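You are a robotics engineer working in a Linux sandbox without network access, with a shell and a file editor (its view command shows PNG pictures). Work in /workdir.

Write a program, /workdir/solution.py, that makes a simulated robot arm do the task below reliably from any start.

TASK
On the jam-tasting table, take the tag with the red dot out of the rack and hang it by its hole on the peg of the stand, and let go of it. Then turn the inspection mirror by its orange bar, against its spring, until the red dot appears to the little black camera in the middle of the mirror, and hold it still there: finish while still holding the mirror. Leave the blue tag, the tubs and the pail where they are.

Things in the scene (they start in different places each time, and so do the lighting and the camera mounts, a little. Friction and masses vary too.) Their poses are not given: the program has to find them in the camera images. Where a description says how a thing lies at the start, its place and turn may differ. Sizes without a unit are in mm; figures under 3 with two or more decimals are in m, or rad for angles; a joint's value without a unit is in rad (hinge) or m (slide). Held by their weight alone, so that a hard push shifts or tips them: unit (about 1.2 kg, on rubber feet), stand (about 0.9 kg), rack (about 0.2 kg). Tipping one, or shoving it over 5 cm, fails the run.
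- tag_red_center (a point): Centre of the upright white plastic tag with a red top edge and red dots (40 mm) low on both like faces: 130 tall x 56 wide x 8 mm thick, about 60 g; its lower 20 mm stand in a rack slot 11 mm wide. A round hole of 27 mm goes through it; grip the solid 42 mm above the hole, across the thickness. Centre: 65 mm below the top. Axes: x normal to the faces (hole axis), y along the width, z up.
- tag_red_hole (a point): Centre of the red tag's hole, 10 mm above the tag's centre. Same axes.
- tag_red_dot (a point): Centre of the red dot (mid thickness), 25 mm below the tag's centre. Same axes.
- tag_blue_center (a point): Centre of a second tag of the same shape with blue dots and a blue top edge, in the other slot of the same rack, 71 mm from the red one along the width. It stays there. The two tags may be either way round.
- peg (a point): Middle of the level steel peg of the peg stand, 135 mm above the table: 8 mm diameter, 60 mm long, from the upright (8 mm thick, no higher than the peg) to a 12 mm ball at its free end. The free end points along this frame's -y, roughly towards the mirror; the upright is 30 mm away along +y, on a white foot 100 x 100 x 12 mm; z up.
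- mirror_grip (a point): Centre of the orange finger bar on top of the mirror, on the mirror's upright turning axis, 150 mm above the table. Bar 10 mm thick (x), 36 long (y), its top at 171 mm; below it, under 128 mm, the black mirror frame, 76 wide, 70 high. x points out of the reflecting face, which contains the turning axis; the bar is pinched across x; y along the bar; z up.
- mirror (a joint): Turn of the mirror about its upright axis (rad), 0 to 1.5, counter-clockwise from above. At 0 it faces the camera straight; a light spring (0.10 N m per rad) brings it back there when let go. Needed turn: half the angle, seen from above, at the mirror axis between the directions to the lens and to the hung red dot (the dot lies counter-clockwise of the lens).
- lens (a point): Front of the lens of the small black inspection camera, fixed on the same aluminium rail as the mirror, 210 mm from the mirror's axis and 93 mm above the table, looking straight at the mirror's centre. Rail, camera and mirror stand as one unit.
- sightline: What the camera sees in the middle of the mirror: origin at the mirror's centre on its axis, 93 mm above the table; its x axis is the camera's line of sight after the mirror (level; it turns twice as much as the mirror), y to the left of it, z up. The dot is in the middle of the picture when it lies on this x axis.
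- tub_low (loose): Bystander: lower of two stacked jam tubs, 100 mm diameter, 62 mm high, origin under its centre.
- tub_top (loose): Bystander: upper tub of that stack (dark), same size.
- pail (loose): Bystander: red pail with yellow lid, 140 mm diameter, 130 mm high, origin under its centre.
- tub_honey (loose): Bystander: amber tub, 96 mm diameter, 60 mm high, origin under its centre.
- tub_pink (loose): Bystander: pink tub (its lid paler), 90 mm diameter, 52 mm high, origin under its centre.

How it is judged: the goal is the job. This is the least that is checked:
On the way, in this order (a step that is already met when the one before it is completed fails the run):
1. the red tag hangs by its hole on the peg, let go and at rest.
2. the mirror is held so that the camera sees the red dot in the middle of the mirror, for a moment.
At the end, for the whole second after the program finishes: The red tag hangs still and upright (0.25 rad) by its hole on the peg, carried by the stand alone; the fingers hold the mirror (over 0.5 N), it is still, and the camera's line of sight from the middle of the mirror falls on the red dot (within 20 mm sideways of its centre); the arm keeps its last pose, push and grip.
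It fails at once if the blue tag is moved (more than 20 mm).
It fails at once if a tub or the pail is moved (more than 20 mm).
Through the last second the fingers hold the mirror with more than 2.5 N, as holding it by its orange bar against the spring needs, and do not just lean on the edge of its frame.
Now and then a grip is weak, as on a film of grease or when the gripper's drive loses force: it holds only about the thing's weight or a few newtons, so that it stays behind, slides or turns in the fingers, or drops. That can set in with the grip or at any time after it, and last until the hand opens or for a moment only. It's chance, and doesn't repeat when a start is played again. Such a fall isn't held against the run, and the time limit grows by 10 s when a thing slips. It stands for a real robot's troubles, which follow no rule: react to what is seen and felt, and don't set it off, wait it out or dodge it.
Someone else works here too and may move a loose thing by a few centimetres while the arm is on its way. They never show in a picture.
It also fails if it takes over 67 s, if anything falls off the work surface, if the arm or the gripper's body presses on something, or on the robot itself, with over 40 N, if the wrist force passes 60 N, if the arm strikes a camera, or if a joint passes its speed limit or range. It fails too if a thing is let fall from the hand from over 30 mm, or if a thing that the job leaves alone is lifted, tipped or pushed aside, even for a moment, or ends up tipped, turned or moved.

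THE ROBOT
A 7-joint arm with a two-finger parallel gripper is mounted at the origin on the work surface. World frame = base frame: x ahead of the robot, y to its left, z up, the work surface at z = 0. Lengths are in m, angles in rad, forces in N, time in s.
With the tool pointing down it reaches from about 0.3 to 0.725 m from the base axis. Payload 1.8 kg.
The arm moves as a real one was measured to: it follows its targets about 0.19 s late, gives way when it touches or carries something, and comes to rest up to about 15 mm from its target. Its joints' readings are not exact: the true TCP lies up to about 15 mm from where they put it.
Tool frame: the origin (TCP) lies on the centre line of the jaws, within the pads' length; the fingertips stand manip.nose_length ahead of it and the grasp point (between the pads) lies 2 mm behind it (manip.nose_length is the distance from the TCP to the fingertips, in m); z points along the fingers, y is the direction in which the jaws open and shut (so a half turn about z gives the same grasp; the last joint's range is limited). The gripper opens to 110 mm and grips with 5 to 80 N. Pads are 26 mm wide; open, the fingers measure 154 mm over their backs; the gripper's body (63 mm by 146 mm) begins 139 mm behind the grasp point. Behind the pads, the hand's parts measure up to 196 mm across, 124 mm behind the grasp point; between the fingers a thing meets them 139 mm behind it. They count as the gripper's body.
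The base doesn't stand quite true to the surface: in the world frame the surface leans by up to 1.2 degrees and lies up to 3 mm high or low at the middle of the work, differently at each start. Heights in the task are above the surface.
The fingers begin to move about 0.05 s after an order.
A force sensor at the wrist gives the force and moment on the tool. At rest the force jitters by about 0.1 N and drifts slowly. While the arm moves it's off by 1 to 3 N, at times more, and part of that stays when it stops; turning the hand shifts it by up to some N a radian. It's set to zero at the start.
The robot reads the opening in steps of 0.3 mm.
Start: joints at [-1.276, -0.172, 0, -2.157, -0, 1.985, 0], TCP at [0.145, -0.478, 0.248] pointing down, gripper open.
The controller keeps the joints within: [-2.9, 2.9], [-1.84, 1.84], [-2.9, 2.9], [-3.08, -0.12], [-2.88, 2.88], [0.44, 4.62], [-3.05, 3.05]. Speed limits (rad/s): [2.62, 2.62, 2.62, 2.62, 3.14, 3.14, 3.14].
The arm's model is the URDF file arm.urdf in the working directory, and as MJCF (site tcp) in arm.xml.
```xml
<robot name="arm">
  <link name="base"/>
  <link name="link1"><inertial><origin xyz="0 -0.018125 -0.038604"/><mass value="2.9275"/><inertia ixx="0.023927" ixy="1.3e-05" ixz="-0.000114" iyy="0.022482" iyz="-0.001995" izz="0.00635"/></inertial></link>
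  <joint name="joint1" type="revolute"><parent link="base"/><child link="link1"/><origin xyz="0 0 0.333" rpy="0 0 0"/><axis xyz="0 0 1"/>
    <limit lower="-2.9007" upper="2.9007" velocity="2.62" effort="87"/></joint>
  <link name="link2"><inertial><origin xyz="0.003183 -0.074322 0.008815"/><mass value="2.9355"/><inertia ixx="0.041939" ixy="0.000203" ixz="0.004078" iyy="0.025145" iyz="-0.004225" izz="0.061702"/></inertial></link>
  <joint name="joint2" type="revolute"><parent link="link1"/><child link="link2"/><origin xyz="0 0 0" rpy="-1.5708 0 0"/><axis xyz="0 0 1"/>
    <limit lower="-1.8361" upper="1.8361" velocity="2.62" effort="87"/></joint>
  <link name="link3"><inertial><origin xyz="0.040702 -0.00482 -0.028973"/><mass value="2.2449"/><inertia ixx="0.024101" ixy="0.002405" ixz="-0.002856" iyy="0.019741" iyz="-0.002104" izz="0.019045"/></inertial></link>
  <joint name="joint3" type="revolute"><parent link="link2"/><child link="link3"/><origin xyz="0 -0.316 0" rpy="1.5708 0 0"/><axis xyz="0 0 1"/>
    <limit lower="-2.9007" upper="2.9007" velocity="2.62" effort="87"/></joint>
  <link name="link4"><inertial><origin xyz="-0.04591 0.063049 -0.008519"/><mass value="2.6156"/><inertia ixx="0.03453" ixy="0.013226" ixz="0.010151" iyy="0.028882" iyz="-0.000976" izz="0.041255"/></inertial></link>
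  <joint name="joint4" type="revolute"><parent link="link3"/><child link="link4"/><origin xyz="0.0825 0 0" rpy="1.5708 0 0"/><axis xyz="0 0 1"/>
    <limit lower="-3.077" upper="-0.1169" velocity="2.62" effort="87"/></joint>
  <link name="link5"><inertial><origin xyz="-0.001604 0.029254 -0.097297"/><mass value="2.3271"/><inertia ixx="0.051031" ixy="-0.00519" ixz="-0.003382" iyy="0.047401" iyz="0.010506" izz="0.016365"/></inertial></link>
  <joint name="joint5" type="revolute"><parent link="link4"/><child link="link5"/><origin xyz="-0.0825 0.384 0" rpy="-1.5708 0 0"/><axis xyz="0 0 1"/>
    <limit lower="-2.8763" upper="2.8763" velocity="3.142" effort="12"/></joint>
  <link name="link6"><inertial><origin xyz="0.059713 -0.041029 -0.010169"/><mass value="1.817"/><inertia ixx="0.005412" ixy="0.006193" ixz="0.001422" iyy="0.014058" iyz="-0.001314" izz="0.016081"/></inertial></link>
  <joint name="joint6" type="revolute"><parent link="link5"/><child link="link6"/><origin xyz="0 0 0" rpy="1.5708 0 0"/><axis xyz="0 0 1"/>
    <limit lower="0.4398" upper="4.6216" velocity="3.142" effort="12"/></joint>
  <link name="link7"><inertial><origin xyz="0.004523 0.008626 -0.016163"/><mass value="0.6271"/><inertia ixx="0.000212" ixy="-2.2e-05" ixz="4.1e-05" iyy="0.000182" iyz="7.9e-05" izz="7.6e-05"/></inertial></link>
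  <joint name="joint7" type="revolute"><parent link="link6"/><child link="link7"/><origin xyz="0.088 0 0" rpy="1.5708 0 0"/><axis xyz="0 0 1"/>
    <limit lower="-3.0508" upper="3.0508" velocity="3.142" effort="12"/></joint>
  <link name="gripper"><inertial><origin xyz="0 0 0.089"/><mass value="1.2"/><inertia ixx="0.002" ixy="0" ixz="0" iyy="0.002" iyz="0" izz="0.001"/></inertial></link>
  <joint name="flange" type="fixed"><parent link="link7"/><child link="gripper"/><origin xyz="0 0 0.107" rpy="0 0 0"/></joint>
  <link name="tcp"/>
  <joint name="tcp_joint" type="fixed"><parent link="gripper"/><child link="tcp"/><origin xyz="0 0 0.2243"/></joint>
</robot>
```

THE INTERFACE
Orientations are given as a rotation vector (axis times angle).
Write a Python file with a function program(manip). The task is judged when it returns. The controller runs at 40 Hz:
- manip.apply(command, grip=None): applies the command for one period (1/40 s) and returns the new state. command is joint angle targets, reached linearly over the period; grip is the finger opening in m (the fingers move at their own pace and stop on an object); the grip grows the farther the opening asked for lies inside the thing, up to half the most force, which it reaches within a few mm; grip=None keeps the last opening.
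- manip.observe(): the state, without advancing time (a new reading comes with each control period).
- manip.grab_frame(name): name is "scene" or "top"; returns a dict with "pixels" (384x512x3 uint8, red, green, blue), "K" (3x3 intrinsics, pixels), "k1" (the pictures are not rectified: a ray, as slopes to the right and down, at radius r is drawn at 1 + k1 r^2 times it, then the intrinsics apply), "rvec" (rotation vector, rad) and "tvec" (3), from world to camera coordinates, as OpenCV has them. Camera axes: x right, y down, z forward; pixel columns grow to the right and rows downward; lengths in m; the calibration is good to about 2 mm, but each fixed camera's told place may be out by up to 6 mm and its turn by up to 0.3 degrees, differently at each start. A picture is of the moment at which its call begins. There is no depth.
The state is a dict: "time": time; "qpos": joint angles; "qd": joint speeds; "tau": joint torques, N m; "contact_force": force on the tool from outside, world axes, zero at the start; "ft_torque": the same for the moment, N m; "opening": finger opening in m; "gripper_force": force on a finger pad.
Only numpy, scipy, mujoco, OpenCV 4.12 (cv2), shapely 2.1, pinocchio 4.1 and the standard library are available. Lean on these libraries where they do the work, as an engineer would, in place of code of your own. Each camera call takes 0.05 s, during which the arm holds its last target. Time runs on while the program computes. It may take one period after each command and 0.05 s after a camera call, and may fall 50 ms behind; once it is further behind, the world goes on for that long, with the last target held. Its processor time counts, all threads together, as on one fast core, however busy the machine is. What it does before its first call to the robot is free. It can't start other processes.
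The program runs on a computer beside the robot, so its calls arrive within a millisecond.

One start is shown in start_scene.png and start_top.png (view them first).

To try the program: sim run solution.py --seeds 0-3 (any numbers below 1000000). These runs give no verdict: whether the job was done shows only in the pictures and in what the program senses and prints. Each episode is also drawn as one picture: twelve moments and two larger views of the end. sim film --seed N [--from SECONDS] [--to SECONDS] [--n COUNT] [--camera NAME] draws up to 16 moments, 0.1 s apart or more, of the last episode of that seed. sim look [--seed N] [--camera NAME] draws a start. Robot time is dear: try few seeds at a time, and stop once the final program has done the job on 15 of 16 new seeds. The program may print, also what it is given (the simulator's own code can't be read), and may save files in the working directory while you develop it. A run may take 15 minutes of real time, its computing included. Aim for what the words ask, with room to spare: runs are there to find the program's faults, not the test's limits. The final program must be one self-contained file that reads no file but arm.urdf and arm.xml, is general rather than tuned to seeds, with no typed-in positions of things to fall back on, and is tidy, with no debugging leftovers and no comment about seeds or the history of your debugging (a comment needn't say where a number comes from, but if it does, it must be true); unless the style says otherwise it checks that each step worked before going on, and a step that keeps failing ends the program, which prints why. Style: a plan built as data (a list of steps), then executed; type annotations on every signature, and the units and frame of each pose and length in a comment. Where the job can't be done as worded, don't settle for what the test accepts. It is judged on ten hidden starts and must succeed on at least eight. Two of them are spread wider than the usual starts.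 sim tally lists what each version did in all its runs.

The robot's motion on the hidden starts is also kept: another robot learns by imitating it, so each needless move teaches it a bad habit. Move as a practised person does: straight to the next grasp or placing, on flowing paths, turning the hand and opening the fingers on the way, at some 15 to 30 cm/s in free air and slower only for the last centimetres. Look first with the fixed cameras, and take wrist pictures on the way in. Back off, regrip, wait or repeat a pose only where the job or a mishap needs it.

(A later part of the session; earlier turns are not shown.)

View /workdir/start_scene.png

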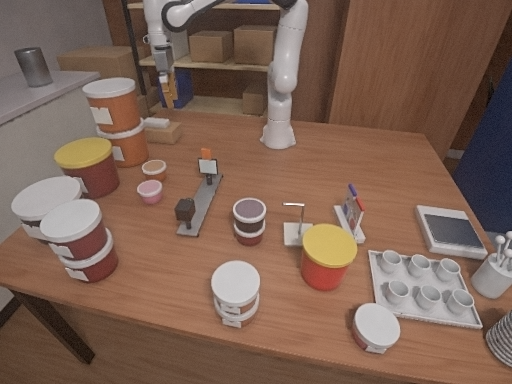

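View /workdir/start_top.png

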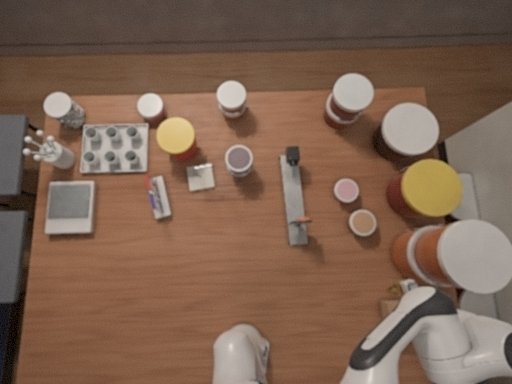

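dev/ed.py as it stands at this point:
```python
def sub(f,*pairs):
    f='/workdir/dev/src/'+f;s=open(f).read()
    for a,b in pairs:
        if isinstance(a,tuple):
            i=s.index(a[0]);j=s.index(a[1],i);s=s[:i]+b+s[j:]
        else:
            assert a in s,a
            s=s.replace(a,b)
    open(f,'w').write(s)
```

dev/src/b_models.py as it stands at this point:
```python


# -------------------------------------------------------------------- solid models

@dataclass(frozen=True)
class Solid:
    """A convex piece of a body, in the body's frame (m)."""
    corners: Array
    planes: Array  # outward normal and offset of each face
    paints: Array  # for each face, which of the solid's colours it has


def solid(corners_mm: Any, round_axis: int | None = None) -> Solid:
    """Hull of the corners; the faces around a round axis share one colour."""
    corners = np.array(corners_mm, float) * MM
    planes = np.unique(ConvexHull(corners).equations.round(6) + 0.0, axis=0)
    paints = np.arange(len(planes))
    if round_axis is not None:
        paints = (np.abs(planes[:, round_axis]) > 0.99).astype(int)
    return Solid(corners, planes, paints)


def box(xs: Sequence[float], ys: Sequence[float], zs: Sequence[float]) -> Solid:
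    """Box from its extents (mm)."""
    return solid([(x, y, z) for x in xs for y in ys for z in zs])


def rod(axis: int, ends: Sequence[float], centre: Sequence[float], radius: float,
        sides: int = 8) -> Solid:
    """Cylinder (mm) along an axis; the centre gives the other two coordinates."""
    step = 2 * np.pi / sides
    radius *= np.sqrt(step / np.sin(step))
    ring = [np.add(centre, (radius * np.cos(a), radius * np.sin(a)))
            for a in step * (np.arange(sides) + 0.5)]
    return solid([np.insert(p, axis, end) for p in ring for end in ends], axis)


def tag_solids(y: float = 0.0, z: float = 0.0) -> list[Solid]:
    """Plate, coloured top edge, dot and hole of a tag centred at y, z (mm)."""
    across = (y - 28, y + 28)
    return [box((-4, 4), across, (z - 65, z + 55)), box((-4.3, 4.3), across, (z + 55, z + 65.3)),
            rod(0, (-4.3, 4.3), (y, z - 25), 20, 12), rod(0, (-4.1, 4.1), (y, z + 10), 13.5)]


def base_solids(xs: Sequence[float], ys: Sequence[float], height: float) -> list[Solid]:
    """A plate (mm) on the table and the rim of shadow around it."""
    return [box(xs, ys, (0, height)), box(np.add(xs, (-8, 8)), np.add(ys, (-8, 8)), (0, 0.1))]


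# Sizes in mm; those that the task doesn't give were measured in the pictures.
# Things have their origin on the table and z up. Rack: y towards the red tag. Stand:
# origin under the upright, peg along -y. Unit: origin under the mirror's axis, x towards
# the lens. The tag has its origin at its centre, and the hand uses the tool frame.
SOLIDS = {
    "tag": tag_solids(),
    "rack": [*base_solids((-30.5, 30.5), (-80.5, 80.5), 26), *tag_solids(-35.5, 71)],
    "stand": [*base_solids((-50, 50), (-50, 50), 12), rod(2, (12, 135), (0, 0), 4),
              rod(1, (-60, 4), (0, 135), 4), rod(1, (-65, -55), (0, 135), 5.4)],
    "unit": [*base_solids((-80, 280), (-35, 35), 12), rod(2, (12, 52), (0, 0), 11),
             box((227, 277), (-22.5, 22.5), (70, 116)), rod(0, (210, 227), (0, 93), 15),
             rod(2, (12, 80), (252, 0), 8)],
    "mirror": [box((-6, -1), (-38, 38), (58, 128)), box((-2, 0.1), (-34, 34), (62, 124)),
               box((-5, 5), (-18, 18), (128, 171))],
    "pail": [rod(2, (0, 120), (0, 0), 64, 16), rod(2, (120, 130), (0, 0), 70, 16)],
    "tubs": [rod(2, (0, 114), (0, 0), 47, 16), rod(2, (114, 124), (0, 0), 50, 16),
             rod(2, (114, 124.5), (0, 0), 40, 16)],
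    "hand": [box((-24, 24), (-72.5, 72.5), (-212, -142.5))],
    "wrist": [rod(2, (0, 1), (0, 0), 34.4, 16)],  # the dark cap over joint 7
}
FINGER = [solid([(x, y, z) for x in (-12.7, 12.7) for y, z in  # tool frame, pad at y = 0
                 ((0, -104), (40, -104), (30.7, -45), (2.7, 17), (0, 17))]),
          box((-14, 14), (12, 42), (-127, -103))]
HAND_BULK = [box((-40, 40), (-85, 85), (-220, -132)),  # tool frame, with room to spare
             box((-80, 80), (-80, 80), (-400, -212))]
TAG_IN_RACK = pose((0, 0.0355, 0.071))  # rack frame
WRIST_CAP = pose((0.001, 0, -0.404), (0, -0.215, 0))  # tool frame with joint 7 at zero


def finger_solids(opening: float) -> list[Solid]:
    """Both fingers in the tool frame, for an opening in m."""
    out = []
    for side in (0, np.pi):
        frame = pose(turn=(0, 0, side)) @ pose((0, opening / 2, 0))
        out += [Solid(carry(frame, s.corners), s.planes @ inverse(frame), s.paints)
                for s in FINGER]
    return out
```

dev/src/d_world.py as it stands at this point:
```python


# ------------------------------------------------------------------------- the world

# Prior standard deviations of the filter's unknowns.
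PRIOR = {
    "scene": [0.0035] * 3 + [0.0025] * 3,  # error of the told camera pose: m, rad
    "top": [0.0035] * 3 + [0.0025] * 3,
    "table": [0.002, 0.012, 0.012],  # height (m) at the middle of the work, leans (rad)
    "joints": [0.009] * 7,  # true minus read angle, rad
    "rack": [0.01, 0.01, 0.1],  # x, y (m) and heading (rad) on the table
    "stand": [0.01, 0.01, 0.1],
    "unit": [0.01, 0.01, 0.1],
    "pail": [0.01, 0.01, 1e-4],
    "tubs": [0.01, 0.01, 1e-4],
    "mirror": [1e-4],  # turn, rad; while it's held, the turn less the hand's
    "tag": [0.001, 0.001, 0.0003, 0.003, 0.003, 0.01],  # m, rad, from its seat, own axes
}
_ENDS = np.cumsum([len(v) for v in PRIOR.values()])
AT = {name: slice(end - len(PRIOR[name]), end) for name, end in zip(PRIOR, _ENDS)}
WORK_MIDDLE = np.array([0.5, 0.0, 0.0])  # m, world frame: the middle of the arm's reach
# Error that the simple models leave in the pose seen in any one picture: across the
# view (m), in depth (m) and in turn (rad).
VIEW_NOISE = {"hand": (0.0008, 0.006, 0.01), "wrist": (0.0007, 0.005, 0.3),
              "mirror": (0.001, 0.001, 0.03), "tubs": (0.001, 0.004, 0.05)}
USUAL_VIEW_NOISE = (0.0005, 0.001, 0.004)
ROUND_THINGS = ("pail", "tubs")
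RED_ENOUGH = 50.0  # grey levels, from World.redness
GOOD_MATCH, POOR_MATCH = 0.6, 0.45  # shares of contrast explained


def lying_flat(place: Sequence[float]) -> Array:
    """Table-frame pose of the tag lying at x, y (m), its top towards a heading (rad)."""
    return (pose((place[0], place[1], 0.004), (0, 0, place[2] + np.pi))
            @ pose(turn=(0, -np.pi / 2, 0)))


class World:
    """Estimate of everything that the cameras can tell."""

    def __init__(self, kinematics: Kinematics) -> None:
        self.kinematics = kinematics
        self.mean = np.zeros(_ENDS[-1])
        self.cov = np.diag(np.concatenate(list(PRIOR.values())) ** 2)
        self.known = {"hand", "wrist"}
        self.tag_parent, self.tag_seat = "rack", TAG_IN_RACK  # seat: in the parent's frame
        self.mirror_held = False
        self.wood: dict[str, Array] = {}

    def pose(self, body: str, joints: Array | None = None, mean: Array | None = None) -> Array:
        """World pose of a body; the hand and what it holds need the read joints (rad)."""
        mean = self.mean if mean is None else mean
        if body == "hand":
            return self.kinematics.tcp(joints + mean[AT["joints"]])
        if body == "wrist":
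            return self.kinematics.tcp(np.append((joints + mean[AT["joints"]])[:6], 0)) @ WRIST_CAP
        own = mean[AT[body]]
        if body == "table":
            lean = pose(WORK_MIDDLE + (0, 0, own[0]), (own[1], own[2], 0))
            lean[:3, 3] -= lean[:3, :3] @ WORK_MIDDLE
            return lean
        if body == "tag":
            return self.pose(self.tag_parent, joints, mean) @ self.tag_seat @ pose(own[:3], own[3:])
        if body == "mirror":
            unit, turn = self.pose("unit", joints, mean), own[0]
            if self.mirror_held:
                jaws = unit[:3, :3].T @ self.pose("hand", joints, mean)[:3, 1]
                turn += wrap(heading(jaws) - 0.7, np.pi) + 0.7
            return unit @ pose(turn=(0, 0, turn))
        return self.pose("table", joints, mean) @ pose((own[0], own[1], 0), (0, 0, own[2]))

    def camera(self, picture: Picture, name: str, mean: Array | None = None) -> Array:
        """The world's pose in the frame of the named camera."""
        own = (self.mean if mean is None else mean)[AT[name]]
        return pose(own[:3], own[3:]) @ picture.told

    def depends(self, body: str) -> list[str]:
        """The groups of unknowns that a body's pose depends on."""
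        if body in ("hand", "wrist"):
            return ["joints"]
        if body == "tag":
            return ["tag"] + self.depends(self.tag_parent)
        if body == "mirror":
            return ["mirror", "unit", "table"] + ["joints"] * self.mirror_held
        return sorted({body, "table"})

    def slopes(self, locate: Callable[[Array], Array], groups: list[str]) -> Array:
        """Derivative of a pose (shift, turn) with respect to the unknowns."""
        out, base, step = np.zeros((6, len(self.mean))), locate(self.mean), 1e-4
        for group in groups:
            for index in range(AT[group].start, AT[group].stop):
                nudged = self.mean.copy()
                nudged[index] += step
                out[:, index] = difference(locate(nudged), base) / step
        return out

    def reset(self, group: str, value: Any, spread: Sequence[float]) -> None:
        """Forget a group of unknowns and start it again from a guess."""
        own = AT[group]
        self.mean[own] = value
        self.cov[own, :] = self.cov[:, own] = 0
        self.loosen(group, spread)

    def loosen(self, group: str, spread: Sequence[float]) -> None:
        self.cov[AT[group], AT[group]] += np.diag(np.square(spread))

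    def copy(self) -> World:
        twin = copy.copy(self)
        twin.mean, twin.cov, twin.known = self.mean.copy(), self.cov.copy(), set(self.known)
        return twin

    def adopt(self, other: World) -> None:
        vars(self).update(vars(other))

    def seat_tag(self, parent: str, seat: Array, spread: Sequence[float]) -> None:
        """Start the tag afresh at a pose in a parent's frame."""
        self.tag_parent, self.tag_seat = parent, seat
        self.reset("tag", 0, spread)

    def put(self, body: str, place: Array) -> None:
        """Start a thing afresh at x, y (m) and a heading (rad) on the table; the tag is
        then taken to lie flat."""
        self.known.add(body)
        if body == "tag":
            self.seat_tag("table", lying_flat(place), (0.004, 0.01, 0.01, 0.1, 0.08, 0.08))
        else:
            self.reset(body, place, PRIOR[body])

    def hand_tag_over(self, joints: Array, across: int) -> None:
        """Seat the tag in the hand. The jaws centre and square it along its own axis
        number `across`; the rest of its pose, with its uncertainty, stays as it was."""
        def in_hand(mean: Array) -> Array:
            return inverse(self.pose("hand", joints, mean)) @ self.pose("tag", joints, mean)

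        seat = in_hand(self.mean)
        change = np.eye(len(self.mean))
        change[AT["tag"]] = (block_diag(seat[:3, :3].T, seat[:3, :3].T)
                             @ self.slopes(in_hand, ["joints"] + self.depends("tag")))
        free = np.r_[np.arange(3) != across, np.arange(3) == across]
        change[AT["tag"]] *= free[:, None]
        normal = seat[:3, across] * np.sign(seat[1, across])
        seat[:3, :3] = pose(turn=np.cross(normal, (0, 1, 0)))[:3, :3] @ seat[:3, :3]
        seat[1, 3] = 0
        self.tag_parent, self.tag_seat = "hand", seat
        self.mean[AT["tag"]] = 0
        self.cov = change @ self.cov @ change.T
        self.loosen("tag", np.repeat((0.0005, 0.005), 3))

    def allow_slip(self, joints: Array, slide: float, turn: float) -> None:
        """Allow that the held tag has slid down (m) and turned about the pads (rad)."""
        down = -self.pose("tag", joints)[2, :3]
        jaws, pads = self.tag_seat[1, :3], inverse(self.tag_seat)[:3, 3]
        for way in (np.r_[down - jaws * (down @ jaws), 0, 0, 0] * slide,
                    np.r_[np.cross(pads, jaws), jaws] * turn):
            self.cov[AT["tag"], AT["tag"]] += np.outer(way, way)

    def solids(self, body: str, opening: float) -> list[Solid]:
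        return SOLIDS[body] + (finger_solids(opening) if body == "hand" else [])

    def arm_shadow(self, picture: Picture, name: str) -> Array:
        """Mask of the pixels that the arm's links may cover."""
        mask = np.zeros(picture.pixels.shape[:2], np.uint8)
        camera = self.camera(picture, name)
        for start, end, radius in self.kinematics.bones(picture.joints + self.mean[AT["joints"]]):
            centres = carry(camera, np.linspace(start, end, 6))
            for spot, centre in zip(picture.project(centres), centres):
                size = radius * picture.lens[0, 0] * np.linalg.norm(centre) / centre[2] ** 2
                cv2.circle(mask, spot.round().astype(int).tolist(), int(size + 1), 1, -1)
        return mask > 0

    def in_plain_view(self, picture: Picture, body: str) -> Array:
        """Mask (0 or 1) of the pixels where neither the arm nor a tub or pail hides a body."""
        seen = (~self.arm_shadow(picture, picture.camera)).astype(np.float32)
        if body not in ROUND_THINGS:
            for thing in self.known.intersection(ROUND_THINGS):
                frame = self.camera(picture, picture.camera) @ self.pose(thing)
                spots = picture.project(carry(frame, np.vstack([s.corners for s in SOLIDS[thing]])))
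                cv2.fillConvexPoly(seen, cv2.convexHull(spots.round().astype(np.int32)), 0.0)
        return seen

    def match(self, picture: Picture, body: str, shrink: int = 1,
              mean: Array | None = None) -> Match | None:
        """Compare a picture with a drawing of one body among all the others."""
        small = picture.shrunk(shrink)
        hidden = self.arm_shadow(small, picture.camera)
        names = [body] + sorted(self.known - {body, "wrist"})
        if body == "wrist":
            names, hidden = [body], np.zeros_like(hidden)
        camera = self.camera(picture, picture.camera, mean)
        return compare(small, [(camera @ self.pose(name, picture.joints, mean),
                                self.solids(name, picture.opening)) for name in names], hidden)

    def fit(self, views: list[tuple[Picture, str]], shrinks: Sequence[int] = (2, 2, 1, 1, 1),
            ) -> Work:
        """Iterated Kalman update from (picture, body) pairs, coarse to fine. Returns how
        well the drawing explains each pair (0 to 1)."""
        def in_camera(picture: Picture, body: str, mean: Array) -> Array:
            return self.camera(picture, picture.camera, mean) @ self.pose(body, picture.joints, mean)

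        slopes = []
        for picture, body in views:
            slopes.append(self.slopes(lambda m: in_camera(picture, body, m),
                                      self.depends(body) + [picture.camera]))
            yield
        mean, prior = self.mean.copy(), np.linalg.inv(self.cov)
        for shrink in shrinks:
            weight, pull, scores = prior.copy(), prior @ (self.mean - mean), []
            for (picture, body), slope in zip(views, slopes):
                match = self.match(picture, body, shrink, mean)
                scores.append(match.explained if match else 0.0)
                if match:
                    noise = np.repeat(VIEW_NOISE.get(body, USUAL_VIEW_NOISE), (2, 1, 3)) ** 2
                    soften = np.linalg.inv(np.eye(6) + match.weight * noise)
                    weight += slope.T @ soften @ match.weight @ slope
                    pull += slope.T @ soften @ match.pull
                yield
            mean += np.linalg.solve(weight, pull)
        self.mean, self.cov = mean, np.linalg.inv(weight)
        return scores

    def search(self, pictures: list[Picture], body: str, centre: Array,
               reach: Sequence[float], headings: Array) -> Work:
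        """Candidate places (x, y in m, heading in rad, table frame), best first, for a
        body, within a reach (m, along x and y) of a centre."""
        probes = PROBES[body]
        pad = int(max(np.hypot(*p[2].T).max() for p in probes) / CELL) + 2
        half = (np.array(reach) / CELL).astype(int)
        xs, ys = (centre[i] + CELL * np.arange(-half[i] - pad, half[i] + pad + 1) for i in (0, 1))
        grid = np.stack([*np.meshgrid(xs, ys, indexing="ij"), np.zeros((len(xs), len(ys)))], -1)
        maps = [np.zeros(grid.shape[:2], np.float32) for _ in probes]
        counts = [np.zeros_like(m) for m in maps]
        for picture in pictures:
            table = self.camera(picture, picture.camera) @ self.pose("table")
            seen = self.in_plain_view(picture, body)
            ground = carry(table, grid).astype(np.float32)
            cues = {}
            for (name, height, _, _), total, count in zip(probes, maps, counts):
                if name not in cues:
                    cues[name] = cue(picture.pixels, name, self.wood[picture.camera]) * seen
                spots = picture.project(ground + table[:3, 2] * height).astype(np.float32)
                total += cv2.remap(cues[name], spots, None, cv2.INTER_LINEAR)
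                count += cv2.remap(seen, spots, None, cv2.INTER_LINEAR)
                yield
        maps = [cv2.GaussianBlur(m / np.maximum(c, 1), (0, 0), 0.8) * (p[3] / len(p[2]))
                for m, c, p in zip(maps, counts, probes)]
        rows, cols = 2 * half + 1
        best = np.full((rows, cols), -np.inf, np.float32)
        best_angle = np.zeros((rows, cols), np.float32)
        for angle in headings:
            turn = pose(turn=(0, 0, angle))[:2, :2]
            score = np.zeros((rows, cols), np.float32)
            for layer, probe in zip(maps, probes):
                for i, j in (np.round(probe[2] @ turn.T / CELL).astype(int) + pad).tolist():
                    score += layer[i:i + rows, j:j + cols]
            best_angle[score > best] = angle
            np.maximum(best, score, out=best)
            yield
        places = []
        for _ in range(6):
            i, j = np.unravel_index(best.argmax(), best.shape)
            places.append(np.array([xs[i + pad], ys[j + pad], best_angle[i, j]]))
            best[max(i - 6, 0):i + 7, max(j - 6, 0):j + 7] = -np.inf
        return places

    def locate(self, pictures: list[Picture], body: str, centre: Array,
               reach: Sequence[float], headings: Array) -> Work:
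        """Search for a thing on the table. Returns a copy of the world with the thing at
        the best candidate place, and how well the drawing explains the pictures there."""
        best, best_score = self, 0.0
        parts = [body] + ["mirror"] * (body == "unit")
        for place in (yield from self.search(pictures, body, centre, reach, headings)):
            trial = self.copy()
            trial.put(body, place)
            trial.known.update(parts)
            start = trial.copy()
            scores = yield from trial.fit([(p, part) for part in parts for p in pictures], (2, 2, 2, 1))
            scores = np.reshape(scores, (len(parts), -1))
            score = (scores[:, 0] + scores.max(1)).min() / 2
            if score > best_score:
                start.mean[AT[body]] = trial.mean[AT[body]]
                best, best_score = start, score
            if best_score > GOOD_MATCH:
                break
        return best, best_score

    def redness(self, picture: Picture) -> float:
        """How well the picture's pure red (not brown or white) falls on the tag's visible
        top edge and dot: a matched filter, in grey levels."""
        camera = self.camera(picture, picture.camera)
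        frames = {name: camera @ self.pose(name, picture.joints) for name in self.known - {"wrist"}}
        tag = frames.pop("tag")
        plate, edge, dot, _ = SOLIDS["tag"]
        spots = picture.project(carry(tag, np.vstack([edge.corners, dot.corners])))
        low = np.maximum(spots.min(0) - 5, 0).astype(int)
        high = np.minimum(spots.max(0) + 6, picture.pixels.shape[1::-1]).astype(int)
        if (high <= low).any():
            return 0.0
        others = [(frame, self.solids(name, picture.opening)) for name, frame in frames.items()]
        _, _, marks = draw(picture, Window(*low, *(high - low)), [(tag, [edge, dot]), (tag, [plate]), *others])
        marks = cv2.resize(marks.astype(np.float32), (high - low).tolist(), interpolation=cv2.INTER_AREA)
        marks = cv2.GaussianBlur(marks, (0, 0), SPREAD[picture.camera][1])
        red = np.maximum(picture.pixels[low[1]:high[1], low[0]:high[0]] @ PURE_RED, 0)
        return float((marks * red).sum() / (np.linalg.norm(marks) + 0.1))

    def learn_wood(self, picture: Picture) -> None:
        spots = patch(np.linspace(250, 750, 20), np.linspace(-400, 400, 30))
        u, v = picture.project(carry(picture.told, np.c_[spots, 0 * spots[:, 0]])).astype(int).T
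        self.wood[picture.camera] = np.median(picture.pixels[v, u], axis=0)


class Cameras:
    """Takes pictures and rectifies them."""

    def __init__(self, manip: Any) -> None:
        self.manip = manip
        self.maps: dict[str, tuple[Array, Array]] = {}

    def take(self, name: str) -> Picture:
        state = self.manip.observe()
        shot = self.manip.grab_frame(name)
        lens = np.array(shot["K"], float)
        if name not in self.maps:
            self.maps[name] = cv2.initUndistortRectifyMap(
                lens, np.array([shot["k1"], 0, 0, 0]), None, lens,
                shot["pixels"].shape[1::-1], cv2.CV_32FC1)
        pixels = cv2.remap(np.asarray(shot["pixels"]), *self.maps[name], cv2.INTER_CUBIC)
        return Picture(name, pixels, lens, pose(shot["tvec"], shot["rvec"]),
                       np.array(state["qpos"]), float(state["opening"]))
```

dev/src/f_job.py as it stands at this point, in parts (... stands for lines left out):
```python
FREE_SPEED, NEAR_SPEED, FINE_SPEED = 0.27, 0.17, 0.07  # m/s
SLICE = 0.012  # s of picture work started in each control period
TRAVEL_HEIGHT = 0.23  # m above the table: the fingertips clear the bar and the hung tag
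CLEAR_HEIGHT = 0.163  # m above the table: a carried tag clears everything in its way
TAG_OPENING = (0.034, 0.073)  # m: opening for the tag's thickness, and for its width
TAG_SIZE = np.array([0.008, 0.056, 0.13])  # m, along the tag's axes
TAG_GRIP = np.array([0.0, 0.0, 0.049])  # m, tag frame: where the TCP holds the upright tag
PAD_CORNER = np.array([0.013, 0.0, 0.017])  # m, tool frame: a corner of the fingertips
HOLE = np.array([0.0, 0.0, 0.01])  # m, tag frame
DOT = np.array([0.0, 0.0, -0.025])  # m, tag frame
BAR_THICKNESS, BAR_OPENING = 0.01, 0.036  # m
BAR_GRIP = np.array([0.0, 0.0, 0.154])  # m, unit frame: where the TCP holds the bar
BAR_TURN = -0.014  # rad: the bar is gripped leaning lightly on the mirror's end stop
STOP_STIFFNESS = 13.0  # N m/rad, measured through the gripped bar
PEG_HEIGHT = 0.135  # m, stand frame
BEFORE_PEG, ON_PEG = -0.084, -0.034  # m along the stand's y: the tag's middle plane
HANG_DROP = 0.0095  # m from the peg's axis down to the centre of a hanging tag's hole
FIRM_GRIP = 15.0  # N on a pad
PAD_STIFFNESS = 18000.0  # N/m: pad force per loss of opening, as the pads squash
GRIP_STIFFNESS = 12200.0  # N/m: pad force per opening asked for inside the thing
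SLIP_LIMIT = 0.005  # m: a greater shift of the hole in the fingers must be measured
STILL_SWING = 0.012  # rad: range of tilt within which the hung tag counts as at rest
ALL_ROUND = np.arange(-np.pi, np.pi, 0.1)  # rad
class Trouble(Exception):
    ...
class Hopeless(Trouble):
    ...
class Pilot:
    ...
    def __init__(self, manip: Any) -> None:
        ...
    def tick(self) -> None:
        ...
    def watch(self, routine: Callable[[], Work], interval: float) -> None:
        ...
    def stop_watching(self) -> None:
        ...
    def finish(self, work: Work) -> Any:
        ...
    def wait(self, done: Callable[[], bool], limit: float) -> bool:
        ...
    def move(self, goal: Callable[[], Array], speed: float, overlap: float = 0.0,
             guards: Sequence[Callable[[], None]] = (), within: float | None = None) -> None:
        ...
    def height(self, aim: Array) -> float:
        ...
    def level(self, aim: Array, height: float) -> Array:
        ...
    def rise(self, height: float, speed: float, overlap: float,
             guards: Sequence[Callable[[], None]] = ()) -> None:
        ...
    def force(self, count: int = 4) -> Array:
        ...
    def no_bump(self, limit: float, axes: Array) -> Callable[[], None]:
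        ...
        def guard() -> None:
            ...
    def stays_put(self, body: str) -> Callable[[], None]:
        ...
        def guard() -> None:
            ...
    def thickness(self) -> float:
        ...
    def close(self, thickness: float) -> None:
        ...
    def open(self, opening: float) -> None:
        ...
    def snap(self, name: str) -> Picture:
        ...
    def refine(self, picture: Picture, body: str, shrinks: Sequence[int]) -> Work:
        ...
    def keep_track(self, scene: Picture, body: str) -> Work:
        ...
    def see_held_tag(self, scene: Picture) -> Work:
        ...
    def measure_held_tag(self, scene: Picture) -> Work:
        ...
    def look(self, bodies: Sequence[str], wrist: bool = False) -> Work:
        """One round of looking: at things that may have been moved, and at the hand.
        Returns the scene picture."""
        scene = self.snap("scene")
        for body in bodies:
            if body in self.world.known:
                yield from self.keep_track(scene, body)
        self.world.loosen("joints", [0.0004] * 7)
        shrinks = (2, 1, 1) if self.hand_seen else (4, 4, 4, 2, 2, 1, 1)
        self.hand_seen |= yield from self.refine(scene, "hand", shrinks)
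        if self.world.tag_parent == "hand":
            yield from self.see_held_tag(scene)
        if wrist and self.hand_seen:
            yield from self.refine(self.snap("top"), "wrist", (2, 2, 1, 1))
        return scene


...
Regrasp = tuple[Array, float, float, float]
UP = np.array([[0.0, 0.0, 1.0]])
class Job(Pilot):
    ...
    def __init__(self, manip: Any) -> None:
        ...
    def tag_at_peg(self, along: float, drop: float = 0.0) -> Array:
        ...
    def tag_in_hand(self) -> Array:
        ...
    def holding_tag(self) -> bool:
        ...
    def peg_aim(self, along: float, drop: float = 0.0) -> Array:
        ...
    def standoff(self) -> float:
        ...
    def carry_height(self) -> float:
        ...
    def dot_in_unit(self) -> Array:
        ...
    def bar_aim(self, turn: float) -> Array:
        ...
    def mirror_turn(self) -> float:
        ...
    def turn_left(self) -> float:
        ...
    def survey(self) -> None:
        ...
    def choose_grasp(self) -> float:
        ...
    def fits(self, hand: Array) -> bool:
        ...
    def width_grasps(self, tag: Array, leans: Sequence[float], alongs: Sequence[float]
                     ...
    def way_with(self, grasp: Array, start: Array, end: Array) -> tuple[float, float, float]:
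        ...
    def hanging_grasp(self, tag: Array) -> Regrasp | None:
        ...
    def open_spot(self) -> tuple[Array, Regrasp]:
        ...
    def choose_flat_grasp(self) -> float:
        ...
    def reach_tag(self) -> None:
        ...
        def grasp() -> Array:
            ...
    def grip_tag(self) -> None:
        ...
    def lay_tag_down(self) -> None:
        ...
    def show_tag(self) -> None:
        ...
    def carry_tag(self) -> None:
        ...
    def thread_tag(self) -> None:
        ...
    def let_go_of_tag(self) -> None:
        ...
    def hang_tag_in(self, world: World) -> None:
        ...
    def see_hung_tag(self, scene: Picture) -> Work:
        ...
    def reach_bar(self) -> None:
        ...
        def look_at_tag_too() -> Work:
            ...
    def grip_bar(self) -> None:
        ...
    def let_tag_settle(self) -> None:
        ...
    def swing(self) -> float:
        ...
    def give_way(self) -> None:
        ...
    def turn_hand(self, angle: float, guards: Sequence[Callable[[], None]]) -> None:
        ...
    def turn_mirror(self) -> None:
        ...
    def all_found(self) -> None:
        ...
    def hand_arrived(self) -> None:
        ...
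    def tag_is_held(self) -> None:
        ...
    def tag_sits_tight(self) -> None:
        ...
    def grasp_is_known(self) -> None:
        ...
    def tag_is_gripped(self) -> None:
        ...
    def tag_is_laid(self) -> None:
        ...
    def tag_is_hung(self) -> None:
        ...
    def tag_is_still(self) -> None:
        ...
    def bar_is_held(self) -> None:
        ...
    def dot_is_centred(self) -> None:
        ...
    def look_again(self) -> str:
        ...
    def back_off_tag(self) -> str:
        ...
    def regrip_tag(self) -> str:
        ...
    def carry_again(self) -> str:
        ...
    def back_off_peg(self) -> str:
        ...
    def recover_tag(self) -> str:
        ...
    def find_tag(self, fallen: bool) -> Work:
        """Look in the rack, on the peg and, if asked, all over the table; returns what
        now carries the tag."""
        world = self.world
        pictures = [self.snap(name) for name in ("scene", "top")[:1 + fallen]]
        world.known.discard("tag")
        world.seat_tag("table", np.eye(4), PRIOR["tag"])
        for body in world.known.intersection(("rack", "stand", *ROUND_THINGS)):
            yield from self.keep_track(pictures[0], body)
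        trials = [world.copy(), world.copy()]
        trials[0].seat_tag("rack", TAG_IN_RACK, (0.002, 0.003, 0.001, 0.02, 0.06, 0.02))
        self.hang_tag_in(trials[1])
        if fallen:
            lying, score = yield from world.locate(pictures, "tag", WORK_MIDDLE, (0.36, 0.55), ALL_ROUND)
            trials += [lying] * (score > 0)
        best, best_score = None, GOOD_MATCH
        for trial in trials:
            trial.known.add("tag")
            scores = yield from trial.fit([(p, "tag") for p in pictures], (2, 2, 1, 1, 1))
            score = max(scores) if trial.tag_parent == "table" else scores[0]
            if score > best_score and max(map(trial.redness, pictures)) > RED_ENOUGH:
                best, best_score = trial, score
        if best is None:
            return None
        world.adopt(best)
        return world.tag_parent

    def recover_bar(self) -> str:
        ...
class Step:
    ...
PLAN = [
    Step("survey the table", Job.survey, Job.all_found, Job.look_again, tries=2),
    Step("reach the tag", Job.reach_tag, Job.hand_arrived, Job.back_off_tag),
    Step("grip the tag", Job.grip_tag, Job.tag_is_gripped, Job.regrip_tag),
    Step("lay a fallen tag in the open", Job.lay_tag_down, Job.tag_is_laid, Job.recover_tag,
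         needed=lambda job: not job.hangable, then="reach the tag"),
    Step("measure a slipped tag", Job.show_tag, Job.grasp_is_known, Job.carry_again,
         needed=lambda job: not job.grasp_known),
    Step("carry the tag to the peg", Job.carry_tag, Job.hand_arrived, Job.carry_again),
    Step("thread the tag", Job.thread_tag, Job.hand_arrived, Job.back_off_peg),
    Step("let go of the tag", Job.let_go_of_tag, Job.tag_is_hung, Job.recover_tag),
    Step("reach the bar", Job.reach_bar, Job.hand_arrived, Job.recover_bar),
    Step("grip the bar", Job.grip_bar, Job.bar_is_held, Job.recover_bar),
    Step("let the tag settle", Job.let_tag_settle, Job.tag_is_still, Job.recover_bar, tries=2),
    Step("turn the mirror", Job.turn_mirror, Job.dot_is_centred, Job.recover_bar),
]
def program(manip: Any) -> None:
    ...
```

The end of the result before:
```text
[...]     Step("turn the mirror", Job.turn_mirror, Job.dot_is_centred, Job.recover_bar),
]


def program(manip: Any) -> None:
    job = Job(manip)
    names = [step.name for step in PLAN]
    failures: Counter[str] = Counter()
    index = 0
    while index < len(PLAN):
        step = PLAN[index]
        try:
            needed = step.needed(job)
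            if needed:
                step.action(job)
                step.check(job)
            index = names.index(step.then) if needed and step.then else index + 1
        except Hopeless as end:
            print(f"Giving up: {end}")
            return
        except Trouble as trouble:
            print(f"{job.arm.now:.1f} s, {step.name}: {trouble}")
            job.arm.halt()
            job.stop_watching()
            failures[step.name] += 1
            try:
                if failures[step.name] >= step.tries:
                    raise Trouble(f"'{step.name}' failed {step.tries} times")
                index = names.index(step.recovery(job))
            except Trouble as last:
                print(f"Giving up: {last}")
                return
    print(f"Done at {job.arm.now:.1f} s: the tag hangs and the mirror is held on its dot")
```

```bash
cd /workdir; ls dev dev/cap dev/runs; cat dev/t7.py dev/rec.py dev/extra_d1.py dev/view.py dev/forces.py; sim tally | tail -40
```

View /workdir/start_scene.png

```text
dev:
build.py
calib.py
cap
cap.py
ed.py
explore.pkl
explore.py
extra_d1.py
extra_d2.py
extra_d3.py
extra_drop.py
extra_none.py
extra_stop.py
forces.py
go.sh
ident.py
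ident2.py
ident3.py
kin.py
last.py
lib.py
mont.py
plot.py
pool.py
pool2.py
rec.py
runs
src
stop.py
strip.py
surr.py
swing.py
t1.py
t2.py
t3.py
t4.py
t5.py
t6.py
t7.py
trial.py
view.py

dev/cap:
s0.pkl
s1.pkl
s10.pkl
s11.pkl
s12.pkl
s13.pkl
s14.pkl
s15.pkl
s16.pkl
s17.pkl
s18.pkl
s19.pkl
s2.pkl
s20.pkl
s21.pkl
s22.pkl
s23.pkl
s24.pkl
s25.pkl
s26.pkl
s27.pkl
s28.pkl
s29.pkl
s3.pkl
s30.pkl
s31.pkl
s32.pkl
s33.pkl
s34.pkl
s35.pkl
s36.pkl
s37.pkl
s38.pkl
s39.pkl
s4.pkl
s40.pkl
s41.pkl
s5.pkl
s6.pkl
s7.pkl
s8.pkl
s9.pkl

dev/runs:
s0.pkl
s1.pkl
s10.pkl
s2.pkl
s3.pkl
s30.pkl
s32.pkl
s4.pkl
s5.pkl
s6.pkl
s7.pkl
s8.pkl
s9.pkl
from lib import *
class M:
    def __init__(s,k): s.d=pickle.load(open(f'/workdir/dev/cap/s{k}.pkl','rb'));s.t=0
    def observe(s): return dict(time=s.t,qpos=Q0,qd=Q0*0,opening=.11,contact_force=np.zeros(3),ft_torque=np.zeros(3),gripper_force=0)
    def apply(s,c,g): s.t+=.025;return s.observe()
    def grab_frame(s,n): return s.d[n][0]
for k in range(42):
    j=S.Job(M(k));j.survey();t=j.arm.now;sc=np.array(run(j.work));w=j.world;P=load(k)
    print(k,round(t,2),len(w.known),sc.round(2),*[w.mean[S.AT[b]].round(2) for b in('rack','stand','unit')],[int(w.redness(p)) for p in P],round(j.standoff(),3),(w.mean[13:15]*1e3).round())


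# ---- development recorder
import pickle as _pk
_program = program
_REC = dict(log=[], pics=[], ev=[])
_job = []
_init = Job.__init__
def _i(self, m): _job.append(self); _init(self, m)
Job.__init__ = _i
class _Spy:
    def __init__(s, m): s.m = m; s.nose_length = m.nose_length
    def observe(s): return s.m.observe()
    def apply(s, c, g=None):
        st = s.m.apply(c, g); j = _job[0]
        _REC['log'].append((np.array(c), g, dict(st), j.arm.aim(st['time']), j.world.mean.copy()))
        return st
    def grab_frame(s, n):
        st = dict(s.m.observe()); f = s.m.grab_frame(n); j = _job[0]
        _REC['pics'].append((n, f, st, {k: v for k, v in vars(j.world.copy()).items() if k != 'kinematics'}))
        return f
_fit = World.fit
def _f(self, views, *a):
    r = yield from _fit(self, views, *a)
    _REC['ev'].append((_job[0].arm.now, [(p.camera, b) for p, b in views], r)); return r
World.fit = _f
def program(manip):
    spy = _Spy(manip)
    try:
        _program(spy)
        _extra(_job[0])
    finally:
        _REC['end'] = {k: v for k, v in vars(_job[0].world).items() if k != 'kinematics'}
        key = int(abs(_REC['pics'][0][1]['tvec'][0]) * 1e7)
        _REC['pics'] = _REC['pics'][:95]
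        _pk.dump(_REC, open(f'/workdir/dev/runs/{key}.pkl', 'wb')); print('KEY', key)
def _extra(j): pass
# development only: weaken the first grip on the tag some time after it closes
_apply = _Spy.apply
_st = dict(t=None)
def _a(s, c, g=None):
    st = s.m.observe()
    if _st['t'] is None and st['gripper_force'] > 30: _st['t'] = st['time']
    if _st['t'] is not None and AFTER <= st['time'] - _st['t'] < AFTER + LAST and g < 0.02: g = WEAK if st['opening'] > .006 or st['gripper_force'] > 1 else g
    return _apply(s, c, g)
_Spy.apply = _a
AFTER,LAST,WEAK=1.55,0.3,0.0085
from lib import *
from plot import plot
def rec(s): return pickle.load(open(f'/workdir/dev/runs/s{s}.pkl','rb'))
def world(d):
    w=S.World(KIN);vars(w).update(d);return w.copy()
if __name__=='__main__':
    R=rec(sys.argv[1]);L=R['log'];t=np.array([l[2]['time'] for l in L])
    H=[KIN.tcp(l[2]['qpos']+l[4][S.AT['joints']]) for l in L]
    E=np.array([S.difference(S.hand_pose(l[3]),h) for l,h in zip(L,H)])*1e3
    V=[np.linalg.norm(KIN.jacobian(l[2]['qpos'])[:3]@l[2]['qd']) for l in L]
    g=lambda k:np.array([l[2][k] for l in L])
    plot([('pos',[h[:3,3] for h in H]),('speed',V),('err mm',np.clip(E[:,:3],-10,10)),('err mrad',np.clip(E[:,3:],-30,30)),('F',g('contact_force')),('Tz',g('ft_torque')[:,2]),('open,gripF',np.c_[g('opening').clip(0,.05)*1e3,g('gripper_force')]),('joint off',[l[4][S.AT['joints']]*1e3 for l in L]),('dt',np.diff(t,prepend=t[0]).clip(0,.2))],'/tmp/a.png',t=t,H=160)
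    print(*[f"{a:.1f} {v[0][0][0]}:{v[0][1]} {np.round(r,2)};" for a,v,r in R['ev']])
from view import *
P=[]
for s in sys.argv[1:]:
    L=rec(s)['log'];t=np.array([l[2]['time'] for l in L]);F=np.array([l[2]['contact_force'] for l in L]);g=np.array([l[2]['gripper_force'] for l in L])
    tt=np.arange(3,22,.025);P.append((f's{s} Fxyz grip',np.array([np.interp(tt,t,y) for y in(*F.T,g/20)]).T))
    k=[i for i in range(1,len(g)) if g[i]>20>=g[i-1]]
    print(s,[(round(t[i],1),((KIN.tcp(L[i+4][2]['qpos'])-KIN.tcp(L[i-4][2]['qpos']))[:3,3]*1e3).round(1),(F[i+3:i+6].mean(0)-F[i-8:i-3].mean(0)).round(1)) for i in k if i+6<len(L)])
plot(P,'/tmp/a.png',t=tt,H=min(250,1500//len(P)))
versions 1-4: 14 runs
version 5, dev/trial.py: 4 runs, on seeds 1-4; peak wrist force 6 N, highest fall 2 mm, largest shift of a thing to be left alone 2 mm
version 6, dev/trial.py: 3 runs, on seeds 2-4; peak wrist force 7 N, highest fall 2 mm, largest shift of a thing to be left alone 4 mm
version 7, dev/trial.py: 3 runs, on seeds 2-4; peak wrist force 9 N, highest fall 0 mm, largest shift of a thing to be left alone 5 mm
version 8, dev/trial.py: 3 runs, on seeds 5-7; peak wrist force 4 N, highest fall 137 mm, largest shift of a thing to be left alone 6 mm
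version 9, dev/trial.py: 3 runs, on seeds 5-7; peak wrist force 6 N, highest fall 139 mm, largest shift of a thing to be left alone 5 mm
version 10, dev/trial.py: 1 runs, on seeds 5; peak wrist force 3 N, highest fall 134 mm, largest shift of a thing to be left alone 5 mm
version 11, dev/trial.py: 1 runs, on seeds 8; peak wrist force 0 N, highest fall 0 mm, largest shift of a thing to be left alone 0 mm
version 12, dev/trial.py: 2 runs, on seeds 9-10; peak wrist force 16 N, highest fall 0 mm, largest shift of a thing to be left alone 4 mm
version 13, dev/cap.py: 30 runs, on seeds 12-41; peak wrist force 0 N, highest fall 0 mm, largest shift of a thing to be left alone 0 mm
version 14, dev/trial.py: 2 runs, on seeds 30,32; peak wrist force 34 N, highest fall 9 mm, largest shift of a thing to be left alone 170 mm
version 15, dev/trial.py: 1 runs, on seeds 8; peak wrist force 9 N, highest fall 0 mm, largest shift of a thing to be left alone 2 mm
version 16, dev/trial.py: 2 runs, on seeds 9-10; peak wrist force 6 N, highest fall 119 mm, largest shift of a thing to be left alone 4 mm
The program as it stands hasn't run.
```

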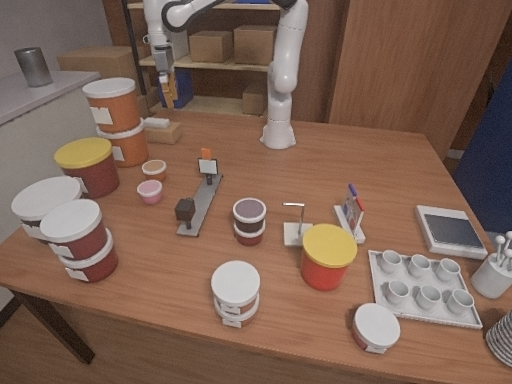

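```bash
cd /workdir/dev; cat lib.py strip.py; cat > /tmp/e.py <<'E'
import sys;sys.path.insert(0,'/workdir/dev')
from ed import sub
sub('b_models.py',('pose((0.001, 0, -0.404)','pose((-0.002, 0, -0.404)'))
sub('d_world.py',('"hand": (0.0008, 0.006, 0.01)','"hand": (0.0008, 0.02, 0.01)'),('score = (scores[:, 0] + scores.max(1)).min() / 2','score = float((scores[:, 0] + scores.max(1)).min() / 2)'))
sub('f_job.py',('[0.0004] * 7','[0.0002] * 7'),('            trials += [lying] * (score > 0)\n','            if score > 0:\n                trials.append(lying)\n'))
E
python /tmp/e.py
cat > /tmp/c.py <<'E'
import sys;sys.path.insert(0,'/workdir/dev')
from lib import *
rows=[]
for k in (32,30,2):
    P=load(k)
    w=S.World(KIN)
    for p in P: w.learn_wood(p)
    t,sc=run(w.locate(P,'tubs',S.WORK_MIDDLE,(.42,.55),np.zeros(1)))
    r=[]
    for p in P:
        c=p.project(S.carry(t.camera(p,p.camera)@t.pose('tubs'),(0,0,.07))).astype(int)
        r.append(cv2.resize(p.pixels[c[1]-45:c[1]+45,c[0]-45:c[0]+75],None,fx=6,fy=6,interpolation=cv2.INTER_CUBIC))
    rows.append(np.hstack(r));print(sc)
cv2.imwrite('/tmp/a.png',np.vstack(rows)[...,::-1])
E
OMP_NUM_THREADS=1 python /tmp/c.py
```

View /tmp/a.png

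```text
import glob,sys,types,pickle,json,os
S=types.ModuleType('S');sys.modules['S']=S;S.__file__='/workdir/solution.py'
for f in sorted(glob.glob('/workdir/dev/src/*.py')): exec(compile(('from __future__ import annotations;' if 'a_head' not in f else '')+open(f).read(),f,'exec'),S.__dict__)
import numpy as np,cv2,time
np.set_printoptions(suppress=True,linewidth=220,precision=3)
if os.path.exists('/workdir/dev/dim.json') and hasattr(S,'DIM'): S.DIM.update(json.load(open('/workdir/dev/dim.json')));S.build()
Q0=np.array([-1.276,-0.1726,0,-2.1584,0,1.9851,0])
class Fake:
    def observe(s): return s.s
    def grab_frame(s,n): return s.f
def pic(name,f,st=None):
    m=Fake();m.s=st or dict(qpos=Q0,opening=.1106);m.f=f
    return S.Cameras(m).take(name)
def run(g):
    try:
        while 1: next(g)
    except StopIteration as e: return e.value
def load(s):
    d=pickle.load(open(f'/workdir/dev/cap/s{s}.pkl','rb'));return [pic(n,d[n][0]) for n in ('scene','top')]
KIN=S.Kinematics()
def show(dbg,size=300):
    h,w=dbg['img'].shape[:2];k=size/max(h,w)
    im=cv2.resize(np.ascontiguousarray(dbg['img'][:,:,::-1]),None,fx=k,fy=k,interpolation=cv2.INTER_CUBIC)
    p=cv2.resize(dbg['paint'].astype(np.float32),im.shape[1::-1],interpolation=cv2.INTER_NEAREST)
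    e=(p!=np.roll(p,1,0))|(p!=np.roll(p,1,1));im[e]=im[e]*.5+np.array([0,127,0])
    out=np.zeros((size+2,size+2,3),np.uint8);out[:im.shape[0],:im.shape[1]]=im;return out
def grid(T,n,fn):
    while len(T)%n:T.append(T[0]*0)
    cv2.imwrite(fn,np.vstack([np.hstack(T[i:i+n]) for i in range(0,len(T),n)]))
from view import *
# strip.py seed body cam t0 t1 : overlay of the estimate that followed each picture
def strip(s,body,cam,t0,t1,n=12,size=300):
    R=rec(s);P=R['pics'];T=[]
    idx=[i for i,p in enumerate(P) if p[0]==cam and t0<=p[2]['time']<=t1]
    idx=[idx[k] for k in np.unique(np.linspace(0,len(idx)-1,n).round().astype(int))]
    for i in idx:
        w=world(P[i+1][3] if i+1<len(P) else R['end']);p=pic(cam,P[i][1],P[i][2]);S.DEBUG=[];m=w.match(p,body)
        if m:
            im=show(S.DEBUG[-1],size);cv2.putText(im,f"s{s} {P[i][2]['time']:.1f} {m.explained:.2f}",(3,14),0,.5,(0,255,255));T.append(im)
    return T
if __name__=='__main__':
    a=sys.argv;grid(strip(a[1],a[2],a[3],float(a[4]),float(a[5]),int(a[6])),6,'/tmp/a.png')
0.5163592289183199
0.6609988419004719
0.7003096483977855
```

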